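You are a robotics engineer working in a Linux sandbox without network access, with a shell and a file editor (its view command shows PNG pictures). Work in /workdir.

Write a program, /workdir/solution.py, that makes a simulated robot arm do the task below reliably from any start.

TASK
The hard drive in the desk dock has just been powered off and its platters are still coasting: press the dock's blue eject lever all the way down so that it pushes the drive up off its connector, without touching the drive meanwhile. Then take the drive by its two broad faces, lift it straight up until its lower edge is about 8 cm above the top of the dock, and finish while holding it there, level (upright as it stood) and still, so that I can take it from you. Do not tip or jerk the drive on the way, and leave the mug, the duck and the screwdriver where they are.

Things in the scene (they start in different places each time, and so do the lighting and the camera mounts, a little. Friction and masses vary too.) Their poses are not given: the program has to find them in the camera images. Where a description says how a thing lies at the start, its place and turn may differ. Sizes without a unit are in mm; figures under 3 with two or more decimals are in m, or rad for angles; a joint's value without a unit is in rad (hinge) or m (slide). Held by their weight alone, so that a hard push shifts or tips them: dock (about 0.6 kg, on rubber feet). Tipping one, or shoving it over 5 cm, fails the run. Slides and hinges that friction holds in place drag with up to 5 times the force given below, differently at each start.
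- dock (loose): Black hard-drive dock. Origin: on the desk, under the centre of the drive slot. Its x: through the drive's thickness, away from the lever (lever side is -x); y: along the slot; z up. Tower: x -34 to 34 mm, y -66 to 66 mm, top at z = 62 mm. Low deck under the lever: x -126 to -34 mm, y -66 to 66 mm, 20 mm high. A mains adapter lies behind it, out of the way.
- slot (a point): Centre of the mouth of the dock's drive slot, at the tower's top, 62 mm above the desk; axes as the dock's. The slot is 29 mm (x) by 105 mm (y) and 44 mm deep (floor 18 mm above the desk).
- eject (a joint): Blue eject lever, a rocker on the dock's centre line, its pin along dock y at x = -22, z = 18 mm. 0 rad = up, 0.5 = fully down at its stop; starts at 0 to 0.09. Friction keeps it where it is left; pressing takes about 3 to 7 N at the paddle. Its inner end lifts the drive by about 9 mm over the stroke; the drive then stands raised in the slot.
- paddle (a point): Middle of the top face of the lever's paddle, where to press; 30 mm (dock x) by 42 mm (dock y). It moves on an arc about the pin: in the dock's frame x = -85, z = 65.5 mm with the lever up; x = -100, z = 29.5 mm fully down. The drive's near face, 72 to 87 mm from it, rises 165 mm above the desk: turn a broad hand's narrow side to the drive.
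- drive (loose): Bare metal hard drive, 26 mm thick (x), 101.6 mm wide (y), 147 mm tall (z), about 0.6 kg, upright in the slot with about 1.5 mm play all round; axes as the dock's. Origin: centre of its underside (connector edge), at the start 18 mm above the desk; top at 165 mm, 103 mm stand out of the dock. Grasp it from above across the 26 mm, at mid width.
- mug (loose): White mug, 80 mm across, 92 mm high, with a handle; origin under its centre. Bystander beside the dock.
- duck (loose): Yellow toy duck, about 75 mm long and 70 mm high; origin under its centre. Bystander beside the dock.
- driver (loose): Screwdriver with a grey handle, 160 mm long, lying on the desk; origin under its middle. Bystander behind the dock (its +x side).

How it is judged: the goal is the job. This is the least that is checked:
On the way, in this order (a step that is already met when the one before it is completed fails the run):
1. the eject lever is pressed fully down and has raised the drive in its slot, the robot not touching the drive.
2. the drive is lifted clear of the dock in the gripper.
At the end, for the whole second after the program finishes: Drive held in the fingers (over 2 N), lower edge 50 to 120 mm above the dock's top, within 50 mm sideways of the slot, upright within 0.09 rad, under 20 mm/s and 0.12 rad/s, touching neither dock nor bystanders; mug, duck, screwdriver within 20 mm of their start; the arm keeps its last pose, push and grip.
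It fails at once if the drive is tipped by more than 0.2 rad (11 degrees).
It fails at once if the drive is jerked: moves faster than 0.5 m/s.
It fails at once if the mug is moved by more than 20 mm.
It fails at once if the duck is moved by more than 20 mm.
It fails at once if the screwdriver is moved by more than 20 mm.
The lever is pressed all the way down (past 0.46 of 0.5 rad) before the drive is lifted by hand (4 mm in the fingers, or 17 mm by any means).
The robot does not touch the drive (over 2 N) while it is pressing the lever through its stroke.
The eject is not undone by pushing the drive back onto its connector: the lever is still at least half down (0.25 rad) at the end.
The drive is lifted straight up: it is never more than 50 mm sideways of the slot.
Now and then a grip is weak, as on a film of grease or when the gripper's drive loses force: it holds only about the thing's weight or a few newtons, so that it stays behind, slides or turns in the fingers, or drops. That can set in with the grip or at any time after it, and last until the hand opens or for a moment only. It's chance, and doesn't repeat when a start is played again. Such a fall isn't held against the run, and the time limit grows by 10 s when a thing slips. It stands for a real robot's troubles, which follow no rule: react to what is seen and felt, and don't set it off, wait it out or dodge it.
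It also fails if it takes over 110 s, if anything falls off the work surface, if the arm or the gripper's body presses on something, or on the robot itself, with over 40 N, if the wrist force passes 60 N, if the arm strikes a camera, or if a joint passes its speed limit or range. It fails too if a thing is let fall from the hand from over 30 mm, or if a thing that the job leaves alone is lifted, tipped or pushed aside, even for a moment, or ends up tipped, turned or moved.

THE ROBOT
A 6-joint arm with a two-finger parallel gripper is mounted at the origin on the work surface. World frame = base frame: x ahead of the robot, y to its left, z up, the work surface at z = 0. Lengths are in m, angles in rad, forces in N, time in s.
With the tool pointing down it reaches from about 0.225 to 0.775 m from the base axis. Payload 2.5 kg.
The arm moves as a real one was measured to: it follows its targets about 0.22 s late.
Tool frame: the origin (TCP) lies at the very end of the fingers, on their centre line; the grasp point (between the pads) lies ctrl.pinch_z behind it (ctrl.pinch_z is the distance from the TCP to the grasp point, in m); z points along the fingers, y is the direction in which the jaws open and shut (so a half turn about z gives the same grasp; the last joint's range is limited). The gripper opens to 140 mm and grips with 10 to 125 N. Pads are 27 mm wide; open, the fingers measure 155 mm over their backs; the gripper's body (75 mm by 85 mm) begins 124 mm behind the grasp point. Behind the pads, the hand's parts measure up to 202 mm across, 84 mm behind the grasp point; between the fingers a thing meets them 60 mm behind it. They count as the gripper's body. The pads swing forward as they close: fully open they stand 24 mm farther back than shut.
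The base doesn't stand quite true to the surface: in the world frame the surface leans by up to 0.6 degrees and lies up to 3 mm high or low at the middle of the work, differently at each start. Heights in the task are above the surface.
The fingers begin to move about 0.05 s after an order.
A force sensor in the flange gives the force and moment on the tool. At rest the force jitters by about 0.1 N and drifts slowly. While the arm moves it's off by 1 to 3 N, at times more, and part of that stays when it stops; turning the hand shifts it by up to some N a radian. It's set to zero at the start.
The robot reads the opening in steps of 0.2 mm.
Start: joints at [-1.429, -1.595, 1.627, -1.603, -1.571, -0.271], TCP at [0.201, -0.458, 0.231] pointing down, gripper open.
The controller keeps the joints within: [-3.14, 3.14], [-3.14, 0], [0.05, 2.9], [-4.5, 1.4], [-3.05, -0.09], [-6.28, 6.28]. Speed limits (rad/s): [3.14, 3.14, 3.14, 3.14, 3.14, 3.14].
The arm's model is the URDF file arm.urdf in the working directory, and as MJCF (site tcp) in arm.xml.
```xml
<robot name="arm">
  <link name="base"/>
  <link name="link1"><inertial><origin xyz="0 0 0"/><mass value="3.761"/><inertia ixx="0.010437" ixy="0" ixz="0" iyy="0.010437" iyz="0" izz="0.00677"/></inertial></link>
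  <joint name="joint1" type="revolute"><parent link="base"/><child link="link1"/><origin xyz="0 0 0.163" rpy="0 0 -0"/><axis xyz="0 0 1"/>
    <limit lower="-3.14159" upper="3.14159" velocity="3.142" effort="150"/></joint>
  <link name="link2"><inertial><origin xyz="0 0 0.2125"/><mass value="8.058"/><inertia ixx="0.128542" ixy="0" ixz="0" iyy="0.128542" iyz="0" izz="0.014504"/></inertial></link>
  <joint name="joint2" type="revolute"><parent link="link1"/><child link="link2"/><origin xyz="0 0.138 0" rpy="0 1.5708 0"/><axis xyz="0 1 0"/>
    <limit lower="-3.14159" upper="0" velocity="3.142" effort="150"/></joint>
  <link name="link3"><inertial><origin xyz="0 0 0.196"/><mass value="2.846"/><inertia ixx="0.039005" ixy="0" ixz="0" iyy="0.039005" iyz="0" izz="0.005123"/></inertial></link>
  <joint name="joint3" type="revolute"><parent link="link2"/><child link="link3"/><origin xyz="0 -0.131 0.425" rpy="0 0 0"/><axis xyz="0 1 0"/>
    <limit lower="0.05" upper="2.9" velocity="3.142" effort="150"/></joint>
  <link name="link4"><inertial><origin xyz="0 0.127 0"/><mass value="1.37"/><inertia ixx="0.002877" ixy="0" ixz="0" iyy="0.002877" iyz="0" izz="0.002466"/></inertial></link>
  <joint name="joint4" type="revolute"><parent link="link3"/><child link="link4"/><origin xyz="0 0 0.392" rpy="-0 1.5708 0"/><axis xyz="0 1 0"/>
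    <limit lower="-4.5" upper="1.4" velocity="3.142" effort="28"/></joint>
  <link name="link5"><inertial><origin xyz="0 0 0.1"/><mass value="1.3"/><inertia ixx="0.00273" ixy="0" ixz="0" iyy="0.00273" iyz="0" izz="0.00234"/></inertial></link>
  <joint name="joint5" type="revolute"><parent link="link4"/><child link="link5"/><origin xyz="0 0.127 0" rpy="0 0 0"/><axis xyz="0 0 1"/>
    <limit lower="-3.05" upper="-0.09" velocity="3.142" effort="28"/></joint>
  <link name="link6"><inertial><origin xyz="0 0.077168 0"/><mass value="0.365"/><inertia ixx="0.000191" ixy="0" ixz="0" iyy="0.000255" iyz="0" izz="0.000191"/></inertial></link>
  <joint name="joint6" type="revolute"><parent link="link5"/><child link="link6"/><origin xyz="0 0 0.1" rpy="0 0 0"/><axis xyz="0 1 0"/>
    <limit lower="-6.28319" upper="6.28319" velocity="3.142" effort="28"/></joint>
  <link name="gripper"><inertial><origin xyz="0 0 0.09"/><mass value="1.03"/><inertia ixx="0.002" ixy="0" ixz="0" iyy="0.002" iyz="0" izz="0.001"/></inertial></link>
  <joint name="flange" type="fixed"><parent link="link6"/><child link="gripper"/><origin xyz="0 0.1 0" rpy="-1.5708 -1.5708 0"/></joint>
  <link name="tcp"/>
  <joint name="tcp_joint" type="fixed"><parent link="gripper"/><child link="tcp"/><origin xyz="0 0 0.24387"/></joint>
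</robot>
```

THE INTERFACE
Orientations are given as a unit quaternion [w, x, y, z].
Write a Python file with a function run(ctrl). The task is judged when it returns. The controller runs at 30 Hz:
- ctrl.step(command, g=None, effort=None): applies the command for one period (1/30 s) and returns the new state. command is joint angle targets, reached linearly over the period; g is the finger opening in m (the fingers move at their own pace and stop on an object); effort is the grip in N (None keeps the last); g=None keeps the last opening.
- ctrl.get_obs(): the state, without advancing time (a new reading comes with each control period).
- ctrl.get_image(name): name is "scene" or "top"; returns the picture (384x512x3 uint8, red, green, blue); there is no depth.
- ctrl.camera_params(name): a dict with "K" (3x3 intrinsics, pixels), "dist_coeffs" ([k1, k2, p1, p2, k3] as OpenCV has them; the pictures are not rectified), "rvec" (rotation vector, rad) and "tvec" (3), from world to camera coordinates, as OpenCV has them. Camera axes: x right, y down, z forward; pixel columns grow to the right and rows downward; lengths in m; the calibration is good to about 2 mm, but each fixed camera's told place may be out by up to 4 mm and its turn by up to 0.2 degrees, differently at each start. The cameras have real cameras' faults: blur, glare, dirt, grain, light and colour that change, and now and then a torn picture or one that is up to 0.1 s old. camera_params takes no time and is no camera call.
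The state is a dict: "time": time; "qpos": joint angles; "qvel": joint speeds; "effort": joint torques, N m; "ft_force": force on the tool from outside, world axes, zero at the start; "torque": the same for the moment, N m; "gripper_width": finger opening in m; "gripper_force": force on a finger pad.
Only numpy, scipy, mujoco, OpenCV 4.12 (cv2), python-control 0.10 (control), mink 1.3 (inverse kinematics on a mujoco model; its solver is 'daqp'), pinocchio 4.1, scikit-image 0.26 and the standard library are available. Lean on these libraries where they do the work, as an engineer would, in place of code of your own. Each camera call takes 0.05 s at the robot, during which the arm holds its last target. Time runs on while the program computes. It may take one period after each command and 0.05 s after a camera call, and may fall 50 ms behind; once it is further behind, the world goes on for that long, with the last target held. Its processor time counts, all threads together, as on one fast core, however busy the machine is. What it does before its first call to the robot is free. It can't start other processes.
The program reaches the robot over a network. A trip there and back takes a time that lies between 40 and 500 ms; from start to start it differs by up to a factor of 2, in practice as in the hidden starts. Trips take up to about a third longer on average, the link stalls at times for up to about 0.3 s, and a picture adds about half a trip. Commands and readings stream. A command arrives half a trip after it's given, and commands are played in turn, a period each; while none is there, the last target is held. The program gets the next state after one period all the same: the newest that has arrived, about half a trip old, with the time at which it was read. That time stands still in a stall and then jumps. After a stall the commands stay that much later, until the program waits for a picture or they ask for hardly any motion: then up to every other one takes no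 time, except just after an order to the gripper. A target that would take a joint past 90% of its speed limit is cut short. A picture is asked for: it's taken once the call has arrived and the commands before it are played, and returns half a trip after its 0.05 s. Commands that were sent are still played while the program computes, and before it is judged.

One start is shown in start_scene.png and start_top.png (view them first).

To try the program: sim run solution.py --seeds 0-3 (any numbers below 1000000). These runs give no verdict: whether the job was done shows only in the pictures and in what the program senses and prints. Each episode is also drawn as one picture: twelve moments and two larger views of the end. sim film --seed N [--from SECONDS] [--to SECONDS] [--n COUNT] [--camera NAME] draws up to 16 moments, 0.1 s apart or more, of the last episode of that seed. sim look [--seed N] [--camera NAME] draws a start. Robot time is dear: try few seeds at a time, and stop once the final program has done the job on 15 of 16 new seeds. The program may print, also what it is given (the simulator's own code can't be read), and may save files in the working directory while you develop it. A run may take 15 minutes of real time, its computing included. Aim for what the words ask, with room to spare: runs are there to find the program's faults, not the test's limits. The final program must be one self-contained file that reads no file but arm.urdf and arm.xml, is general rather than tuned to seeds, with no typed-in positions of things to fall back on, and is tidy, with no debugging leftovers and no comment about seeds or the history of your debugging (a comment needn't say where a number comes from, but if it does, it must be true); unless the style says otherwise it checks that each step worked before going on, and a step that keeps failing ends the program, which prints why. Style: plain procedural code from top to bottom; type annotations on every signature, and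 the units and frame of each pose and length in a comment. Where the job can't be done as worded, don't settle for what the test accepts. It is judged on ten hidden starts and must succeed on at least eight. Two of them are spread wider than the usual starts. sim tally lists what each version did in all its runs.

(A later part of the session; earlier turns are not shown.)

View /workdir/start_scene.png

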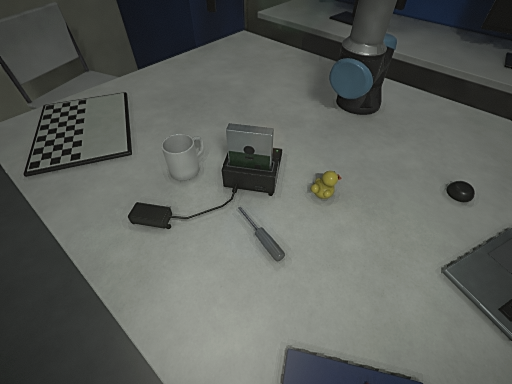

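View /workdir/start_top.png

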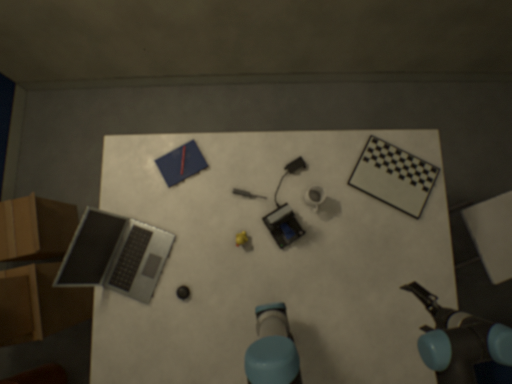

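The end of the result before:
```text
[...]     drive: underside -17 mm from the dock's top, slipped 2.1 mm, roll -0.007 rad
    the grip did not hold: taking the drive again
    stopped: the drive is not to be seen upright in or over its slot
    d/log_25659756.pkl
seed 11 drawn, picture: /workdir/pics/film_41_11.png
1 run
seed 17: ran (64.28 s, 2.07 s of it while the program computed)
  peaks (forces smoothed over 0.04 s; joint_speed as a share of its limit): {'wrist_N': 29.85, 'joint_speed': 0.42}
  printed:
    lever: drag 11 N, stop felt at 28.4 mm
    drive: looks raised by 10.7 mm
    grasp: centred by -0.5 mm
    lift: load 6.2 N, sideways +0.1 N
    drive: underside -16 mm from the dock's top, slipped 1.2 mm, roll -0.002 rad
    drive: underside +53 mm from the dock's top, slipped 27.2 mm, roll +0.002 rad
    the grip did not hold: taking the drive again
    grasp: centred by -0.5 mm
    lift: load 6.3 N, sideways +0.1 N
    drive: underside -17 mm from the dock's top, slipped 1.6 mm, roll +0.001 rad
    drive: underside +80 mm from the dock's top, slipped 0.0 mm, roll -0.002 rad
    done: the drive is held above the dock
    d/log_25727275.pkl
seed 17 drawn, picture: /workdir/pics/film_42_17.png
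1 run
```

```bash
cd /workdir; sim run solution.py --seeds 100-103; sim run solution.py --seeds 104-107
```

```text
seed 100: ran (42.03 s, 1.48 s of it while the program computed)
  peaks (forces smoothed over 0.04 s; joint_speed as a share of its limit): {'wrist_N': 27.18, 'joint_speed': 0.4}
  printed:
    lever: drag 6 N, stop felt at 28.8 mm
    drive: looks raised by 10.5 mm
    grasp: centred by +1.1 mm
    lift: load 6.9 N, sideways +1.1 N
    drive: underside -15 mm from the dock's top, slipped -0.0 mm, roll -0.006 rad
    drive: underside +80 mm from the dock's top, slipped -0.2 mm, roll +0.001 rad
    done: the drive is held above the dock
seed 101: ran (40.87 s, 1.34 s of it while the program computed)
  peaks (forces smoothed over 0.04 s; joint_speed as a share of its limit): {'wrist_N': 27.57, 'joint_speed': 0.42}
  printed:
    lever: drag 10 N, stop felt at 26.4 mm
    drive: looks raised by 9.1 mm
    grasp: centred by -0.1 mm
    lift: load 6.2 N, sideways +0.1 N
    drive: underside -17 mm from the dock's top, slipped 2.2 mm, roll -0.010 rad
    drive: underside +79 mm from the dock's top, slipped 0.6 mm, roll -0.013 rad
    done: the drive is held above the dock
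seed 102: ran (39.37 s, 1.45 s of it while the program computed)
  peaks (forces smoothed over 0.04 s; joint_speed as a share of its limit): {'wrist_N': 34.18, 'joint_speed': 0.41}
  printed:
    lever: drag 14 N, stop felt at 26.0 mm
    drive: looks raised by 9.7 mm
    grasp: centred by -0.2 mm
    lift: load 6.4 N, sideways +0.0 N
    drive: underside -18 mm from the dock's top, slipped 2.8 mm, roll +0.003 rad
    drive: underside +80 mm from the dock's top, slipped -0.1 mm, roll +0.002 rad
    done: the drive is held above the dock
seed 103: ran (44.24 s, 1.6 s of it while the program computed)
  peaks (forces smoothed over 0.04 s; joint_speed as a share of its limit): {'wrist_N': 26.92, 'joint_speed': 0.42}
  printed:
    lever: drag 10 N, stop felt at 26.0 mm
    drive: looks raised by 9.2 mm
    grasp: centred by -1.3 mm
    lift: load 6.9 N, sideways +0.1 N
    drive: underside -18 mm from the dock's top, slipped 3.0 mm, roll -0.011 rad
    drive: underside +79 mm from the dock's top, slipped 0.9 mm, roll +0.002 rad
    done: the drive is held above the dock
seed 100 drawn, picture: /workdir/pics/film_46_100.png
seed 101 drawn, picture: /workdir/pics/film_46_101.png
seed 102 drawn, picture: /workdir/pics/film_46_102.png
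seed 103 drawn, picture: /workdir/pics/film_46_103.png
4 run
seed 104: ran (36.88 s, 1.47 s of it while the program computed)
  peaks (forces smoothed over 0.04 s; joint_speed as a share of its limit): {'wrist_N': 24.14, 'joint_speed': 0.4}
  printed:
    lever: drag 6 N, stop felt at 29.0 mm
    drive: looks raised by 10.1 mm
    grasp: centred by -0.0 mm
    lift: load 6.6 N, sideways +2.1 N
    drive: underside -16 mm from the dock's top, slipped 1.5 mm, roll +0.009 rad
    drive: underside +81 mm from the dock's top, slipped -1.2 mm, roll +0.006 rad
    done: the drive is held above the dock
seed 105: ran (39.89 s, 1.6 s of it while the program computed)
  peaks (forces smoothed over 0.04 s; joint_speed as a share of its limit): {'wrist_N': 27.23, 'joint_speed': 0.41}
  printed:
    lever: drag 12 N, stop felt at 32.0 mm
    drive: looks raised by 11.2 mm
    grasp: centred by -0.7 mm
    lift: load 7.2 N, sideways +2.0 N
    drive: underside -15 mm from the dock's top, slipped -0.2 mm, roll -0.003 rad
    drive: underside +82 mm from the dock's top, slipped -1.8 mm, roll +0.005 rad
    done: the drive is held above the dock
seed 106: ran (39.39 s, 1.38 s of it while the program computed)
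  peaks (forces smoothed over 0.04 s; joint_speed as a share of its limit): {'wrist_N': 26.85, 'joint_speed': 0.41}
  printed:
    lever: drag 13 N, stop felt at 27.9 mm
    drive: looks raised by 11.3 mm
    grasp: centred by +1.8 mm
    lift: load 6.3 N, sideways +0.3 N
    drive: underside -14 mm from the dock's top, slipped -0.6 mm, roll -0.001 rad
    drive: underside +81 mm from the dock's top, slipped -0.9 mm, roll -0.002 rad
    done: the drive is held above the dock
seed 107: ran (42.56 s, 2.56 s of it while the program computed)
  peaks (forces smoothed over 0.04 s; joint_speed as a share of its limit): {'wrist_N': 30.2, 'joint_speed': 0.42}
  printed:
    lever: drag 14 N, stop felt at 28.7 mm
    drive: looks raised by 9.3 mm
    grasp: centred by +0.1 mm
    lift: load 6.0 N, sideways +2.3 N
    drive: underside -17 mm from the dock's top, slipped 1.7 mm, roll +0.004 rad
    drive: underside +81 mm from the dock's top, slipped -0.5 mm, roll +0.000 rad
    done: the drive is held above the dock
seed 104 drawn, picture: /workdir/pics/film_50_104.png
seed 105 drawn, picture: /workdir/pics/film_50_105.png
seed 106 drawn, picture: /workdir/pics/film_50_106.png
seed 107 drawn, picture: /workdir/pics/film_50_107.png
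4 run
```

```bash
cd /workdir; sim run solution.py --seeds 108-111; sim run solution.py --seeds 112-115
```

View /workdir/pics/film_46_102.png

```text
seed 108: ran (52.71 s, 1.68 s of it while the program computed)
  peaks (forces smoothed over 0.04 s; joint_speed as a share of its limit): {'wrist_N': 25.33, 'joint_speed': 0.4}
  printed:
    lever: drag 11 N, stop felt at 30.7 mm
    drive: looks raised by 11.9 mm
    grasp: centred by +3.2 mm
    the grip did not hold: taking the drive again
    grasp: centred by +3.2 mm
    lift: load 5.8 N, sideways +1.1 N
    drive: underside -15 mm from the dock's top, slipped 0.0 mm, roll -0.002 rad
    drive: underside +81 mm from the dock's top, slipped -1.4 mm, roll -0.002 rad
    done: the drive is held above the dock
seed 109: ran (55.55 s, 1.99 s of it while the program computed)
  peaks (forces smoothed over 0.04 s; joint_speed as a share of its limit): {'wrist_N': 27.2, 'joint_speed': 0.41}
  printed:
    lever: drag 10 N, stop felt at 31.5 mm
    drive: looks raised by 10.1 mm
    grasp: centred by +0.8 mm
    lift: load 4.5 N, sideways +0.8 N
    drive: underside -34 mm from the dock's top, slipped 19.5 mm, roll -0.007 rad
    the grip did not hold: taking the drive again
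    grasp: centred by +0.9 mm
    lift: load 6.6 N, sideways +1.4 N
    drive: underside -16 mm from the dock's top, slipped 0.5 mm, roll -0.007 rad
    drive: underside +81 mm from the dock's top, slipped -0.7 mm, roll -0.014 rad
    done: the drive is held above the dock
seed 110: ran (38.83 s, 1.36 s of it while the program computed)
  peaks (forces smoothed over 0.04 s; joint_speed as a share of its limit): {'wrist_N': 26.08, 'joint_speed': 0.41}
  printed:
    lever: drag 11 N, stop felt at 28.6 mm
    drive: looks raised by 10.0 mm
    grasp: centred by +1.2 mm
    lift: load 6.9 N, sideways +0.5 N
    drive: underside -17 mm from the dock's top, slipped 1.9 mm, roll -0.004 rad
    drive: underside +80 mm from the dock's top, slipped 0.3 mm, roll -0.007 rad
    done: the drive is held above the dock
seed 111: ran (39.38 s, 1.32 s of it while the program computed)
  peaks (forces smoothed over 0.04 s; joint_speed as a share of its limit): {'wrist_N': 28.97, 'joint_speed': 0.42}
  printed:
    lever: drag 13 N, stop felt at 31.1 mm
    drive: looks raised by 10.2 mm
    grasp: centred by +2.0 mm
    lift: load 7.2 N, sideways +2.0 N
    drive: underside -15 mm from the dock's top, slipped 0.3 mm, roll +0.011 rad
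    drive: underside +80 mm from the dock's top, slipped 0.2 mm, roll +0.007 rad
    done: the drive is held above the dock
seed 108 drawn, picture: /workdir/pics/film_54_108.png
seed 109 drawn, picture: /workdir/pics/film_54_109.png
seed 110 drawn, picture: /workdir/pics/film_54_110.png
seed 111 drawn, picture: /workdir/pics/film_54_111.png
4 run
seed 112: ran (42.78 s, 1.43 s of it while the program computed)
  peaks (forces smoothed over 0.04 s; joint_speed as a share of its limit): {'wrist_N': 35.73, 'joint_speed': 0.39}
  printed:
    lever: drag 16 N, stop felt at 25.2 mm
    drive: looks raised by 9.9 mm
    grasp: centred by -1.2 mm
    lift: load 5.8 N, sideways +0.1 N
    drive: underside -17 mm from the dock's top, slipped 2.3 mm, roll -0.003 rad
    drive: underside +81 mm from the dock's top, slipped -1.1 mm, roll -0.009 rad
    done: the drive is held above the dock
seed 113: ran (39.86 s, 1.37 s of it while the program computed)
  peaks (forces smoothed over 0.04 s; joint_speed as a share of its limit): {'wrist_N': 28.18, 'joint_speed': 0.42}
  printed:
    lever: drag 12 N, stop felt at 30.9 mm
    drive: looks raised by 10.7 mm
    grasp: centred by -0.5 mm
    lift: load 7.7 N, sideways +2.2 N
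    drive: underside -15 mm from the dock's top, slipped 0.3 mm, roll +0.005 rad
    drive: underside +80 mm from the dock's top, slipped 0.1 mm, roll +0.001 rad
    done: the drive is held above the dock
seed 114: ran (39.87 s, 1.48 s of it while the program computed)
  peaks (forces smoothed over 0.04 s; joint_speed as a share of its limit): {'wrist_N': 26.15, 'joint_speed': 0.42}
  printed:
    lever: drag 8 N, stop felt at 28.0 mm
    drive: looks raised by 9.8 mm
    grasp: centred by -0.5 mm
    lift: load 7.3 N, sideways +1.1 N
    drive: underside -16 mm from the dock's top, slipped 0.7 mm, roll -0.010 rad
    drive: underside +80 mm from the dock's top, slipped 0.3 mm, roll -0.001 rad
    done: the drive is held above the dock
seed 115: ran (42.49 s, 1.57 s of it while the program computed)
  peaks (forces smoothed over 0.04 s; joint_speed as a share of its limit): {'wrist_N': 25.26, 'joint_speed': 0.42}
  printed:
    lever: drag 10 N, stop felt at 28.3 mm
    drive: looks raised by 10.2 mm
    grasp: centred by +1.6 mm
    lift: load 7.4 N, sideways +0.4 N
    drive: underside -15 mm from the dock's top, slipped 0.0 mm, roll +0.012 rad
    drive: underside +80 mm from the dock's top, slipped 0.2 mm, roll +0.010 rad
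    done: the drive is held above the dock
seed 112 drawn, picture: /workdir/pics/film_58_112.png
seed 113 drawn, picture: /workdir/pics/film_58_113.png
seed 114 drawn, picture: /workdir/pics/film_58_114.png
seed 115 drawn, picture: /workdir/pics/film_58_115.png
4 run
```

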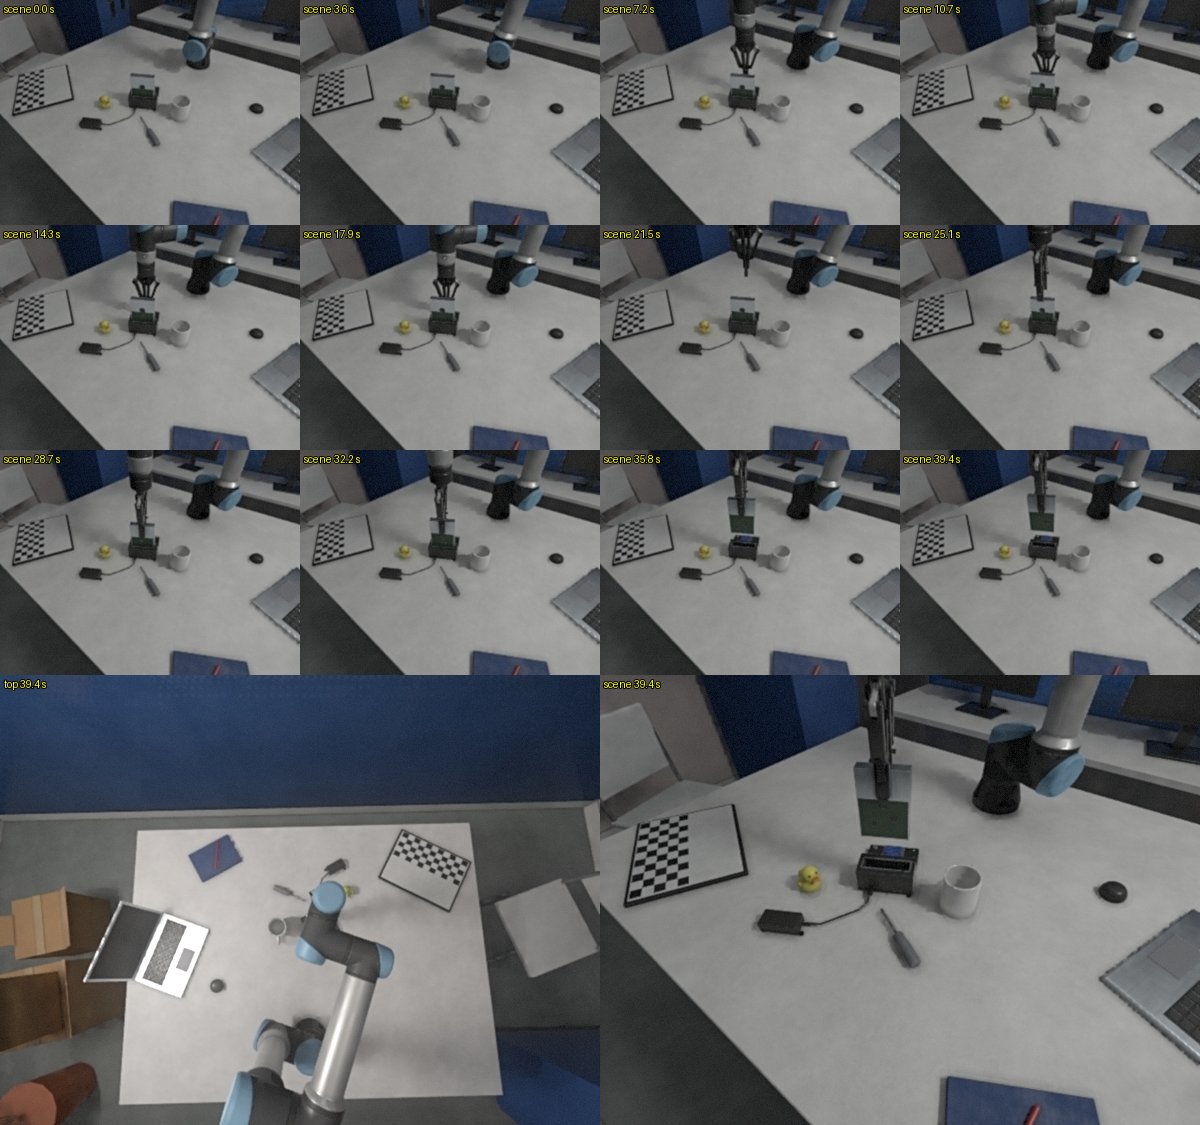

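```bash
cd /workdir; python - <<'E'
import cv2,glob,numpy as np
T=[]
for s in range(100,116):
    a=cv2.imread(glob.glob(f'pics/film_*_{s}.png')[0])
    first=cv2.resize(a[:225,:300],(600,450),interpolation=cv2.INTER_CUBIC); last=a[675:1125,600:1200]
    t=np.hstack([first[50:370,190:480],last[50:370,190:480]]); t=(255*(t/t.max())**.8).astype(np.uint8); cv2.putText(t,str(s),(5,20),0,.7,(0,255,255),2); T.append(t)
cv2.imwrite('d/z.png',np.vstack([np.hstack(T[i*4:i*4+4]) for i in range(4)]))
E
sim tally | tail -30; sed -n 1,58p solution.py
```

View /workdir/d/z.png

```text
versions 1-2: 25 runs
version 3, dev.py: 2 runs, on seeds 1-2; peak wrist force 49 N, highest fall 0 mm, largest shift of a thing to be left alone 0 mm
version 4, dev.py: 4 runs, on seeds 3-6; peak wrist force 33 N, highest fall 0 mm, largest shift of a thing to be left alone 0 mm
version 5, f1.py: 1 runs, on seeds 7; peak wrist force 27 N, highest fall 0 mm, largest shift of a thing to be left alone 0 mm
version 6, f2.py: 1 runs, on seeds 8; peak wrist force 28 N, highest fall 86 mm, largest shift of a thing to be left alone 0 mm
version 7, f3.py: 1 runs, on seeds 9; peak wrist force 26 N, highest fall 4 mm, largest shift of a thing to be left alone 0 mm
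version 8, f2.py: 1 runs, on seeds 11; peak wrist force 37 N, highest fall 58 mm, largest shift of a thing to be left alone 44 mm
version 9, f3.py: 1 runs, on seeds 12; peak wrist force 33 N, highest fall 0 mm, largest shift of a thing to be left alone 0 mm
version 10, f4.py: 1 runs, on seeds 21; peak wrist force 30 N, highest fall 0 mm, largest shift of a thing to be left alone 0 mm
version 11, f2.py: 3 runs, on seeds 11,13-14; peak wrist force 36 N, highest fall 88 mm, largest shift of a thing to be left alone 0 mm
version 12, f2.py: 1 runs, on seeds 11; peak wrist force 37 N, highest fall 43 mm, largest shift of a thing to be left alone 19 mm
version 13, f3.py: 1 runs, on seeds 17; peak wrist force 30 N, highest fall 2 mm, largest shift of a thing to be left alone 0 mm
version 14, solution.py as it stands: 16 runs, on seeds 100-115; peak wrist force 36 N, highest fall 0 mm, largest shift of a thing to be left alone 0 mm
"""Eject a hard drive from its desk dock, lift it out and hold it still.

Units are m, rad, N and s unless a comment says otherwise. Frames:
  world  the robot's base frame, z up;
  dock   on the desk under the slot's centre, x away from the lever, y along the slot, z up;
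  drive  at the centre of the drive's underside, axes as the dock's when it stands upright.
Poses:
  dock pose   [x, y, z, yaw] in the world frame;
  drive pose  [y, z, roll] in the dock frame, roll being about the dock's x;
  tool pose   [x, y, z, turn, roll] of the TCP in the dock frame. The tool points down, its
              jaws move along the heading `turn`, and it is then rolled about the dock's x.
"""
from types import SimpleNamespace
from typing import Any, Callable

import cv2
import mink
import mujoco
import numpy as np
from scipy import ndimage, optimize
from scipy.spatial.transform import Rotation

# Boxes as [lowest corner, highest corner], m.
DECK = np.array([[-0.126, -0.066, 0.004], [-0.034, 0.066, 0.020]])  # dock frame
TOWER = np.array([[-0.034, -0.066, 0.004], [0.034, 0.066, 0.062]])  # dock frame
DRIVE = np.array([[-0.013, -0.0508, 0.0], [0.013, 0.0508, 0.147]])  # drive frame
BOARD = np.array([[0.013, -0.0475, 0.003], [0.013, 0.0475, 0.0885]])  # green circuit board, drive frame
HAND = np.array([[-0.024, -0.016, 0.090], [0.024, 0.016, 0.250]])  # the fingers on the drive, drive frame
HUB_Z, HUB_RADIUS = 0.0985, 0.0125  # dark motor hub on the drive's +x face, m, drive frame

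# Places in the dock frame, m.
MOUTH_Z = TOWER[1, 2]
SEATED_Z = 0.018  # the drive's underside on its connector
EJECTED_Z = 0.027  # the drive's underside with the lever down
RAISED_Z = 0.0245  # the least height of its underside that shows it ejected
HOLD_Z = MOUTH_Z + 0.080  # the drive's underside at the hand-over
PIN_X, PIN_Z = -0.022, 0.018  # the lever's pin
LIP_RADIUS = 0.0937  # from the pin to the paddle's outer edge
ABOVE_PADDLE_Z = 0.080
STOP_Z_RANGE = (0.018, 0.036)  # where the paddle's stop can lie, given the desk's height and lean
TRAVEL_Z = 0.220  # TCP height that clears the drive

PRESS_TURN, GRASP_TURN = -np.pi / 2, -np.pi  # jaws along and across the slot, rad, dock frame
GRASP_DEPTH = 0.054  # fingertips below the drive's top, m
OPENING = 0.076  # jaws around the drive, m
SOFT_GRIP, FIRM_GRIP = 10.0, 60.0  # N
LEAST_LOAD = 2.0  # the hanging drive pulls at least this, sensor error included, N
MAX_PUSH = 42.0  # on the paddle, N
MOMENT_ARM = 0.34  # from the fingertips to the point the sensor's moment is taken about, m
SLIP, TILT = 0.005, 0.045  # the drive has moved in the fingers beyond these, m and rad
GOOD_SCORE = 0.44  # least edge score of a true fit
RATE = 30  # control periods a second
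TRIES, GRASP_TRIES = 3, 5


# ---------------------------------------------------------------- seeing

def to_world(dock: np.ndarray, points: np.ndarray) -> np.ndarray:
```

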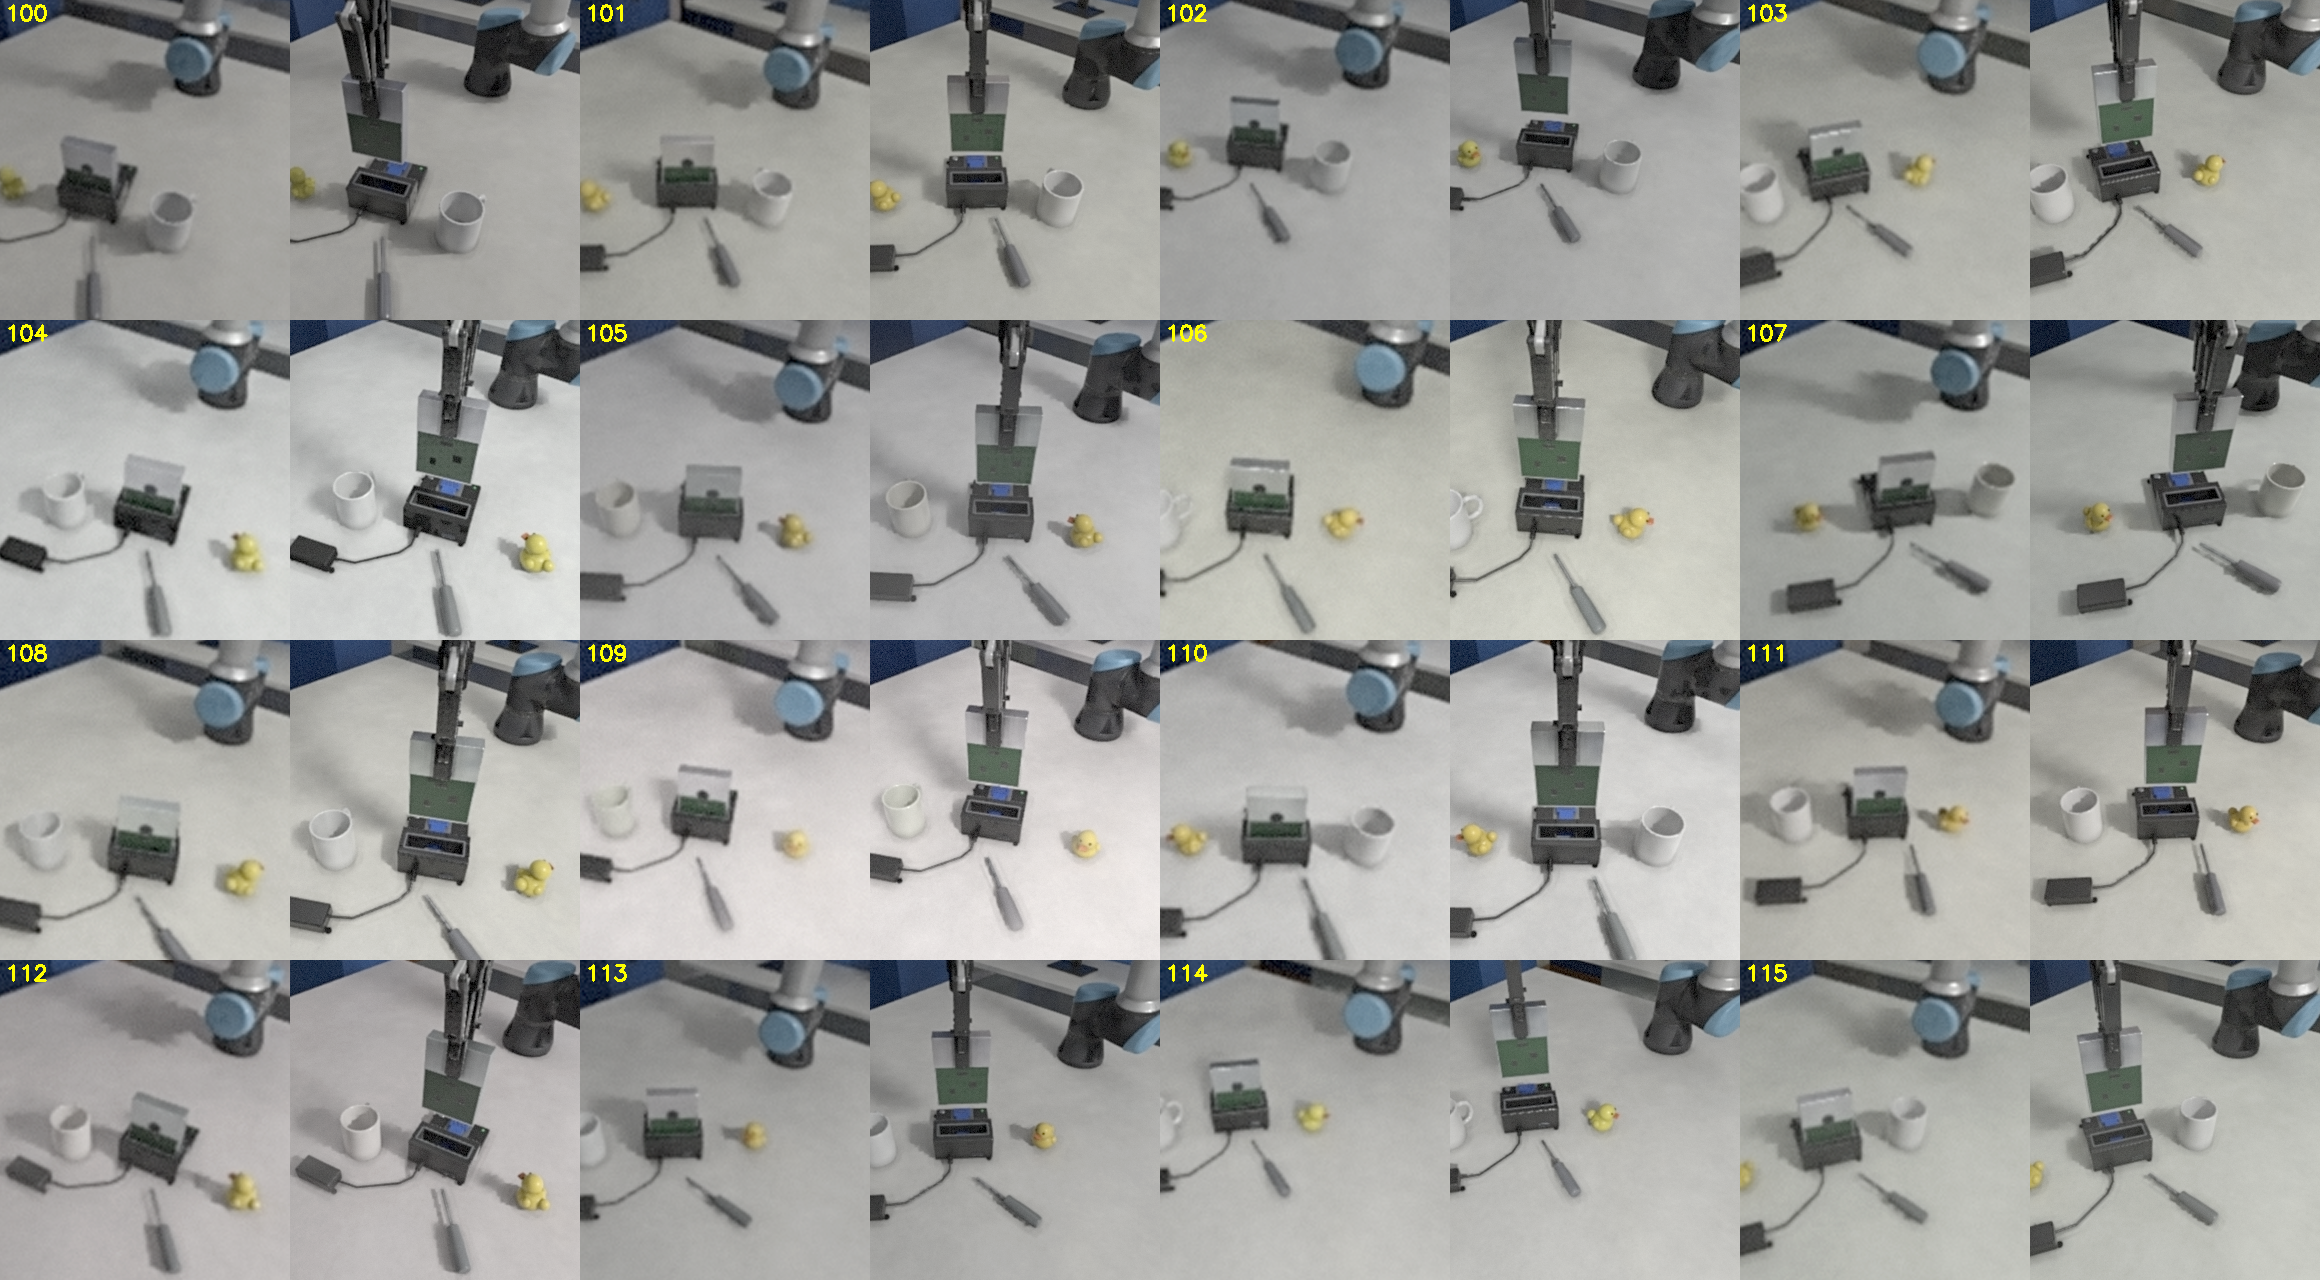

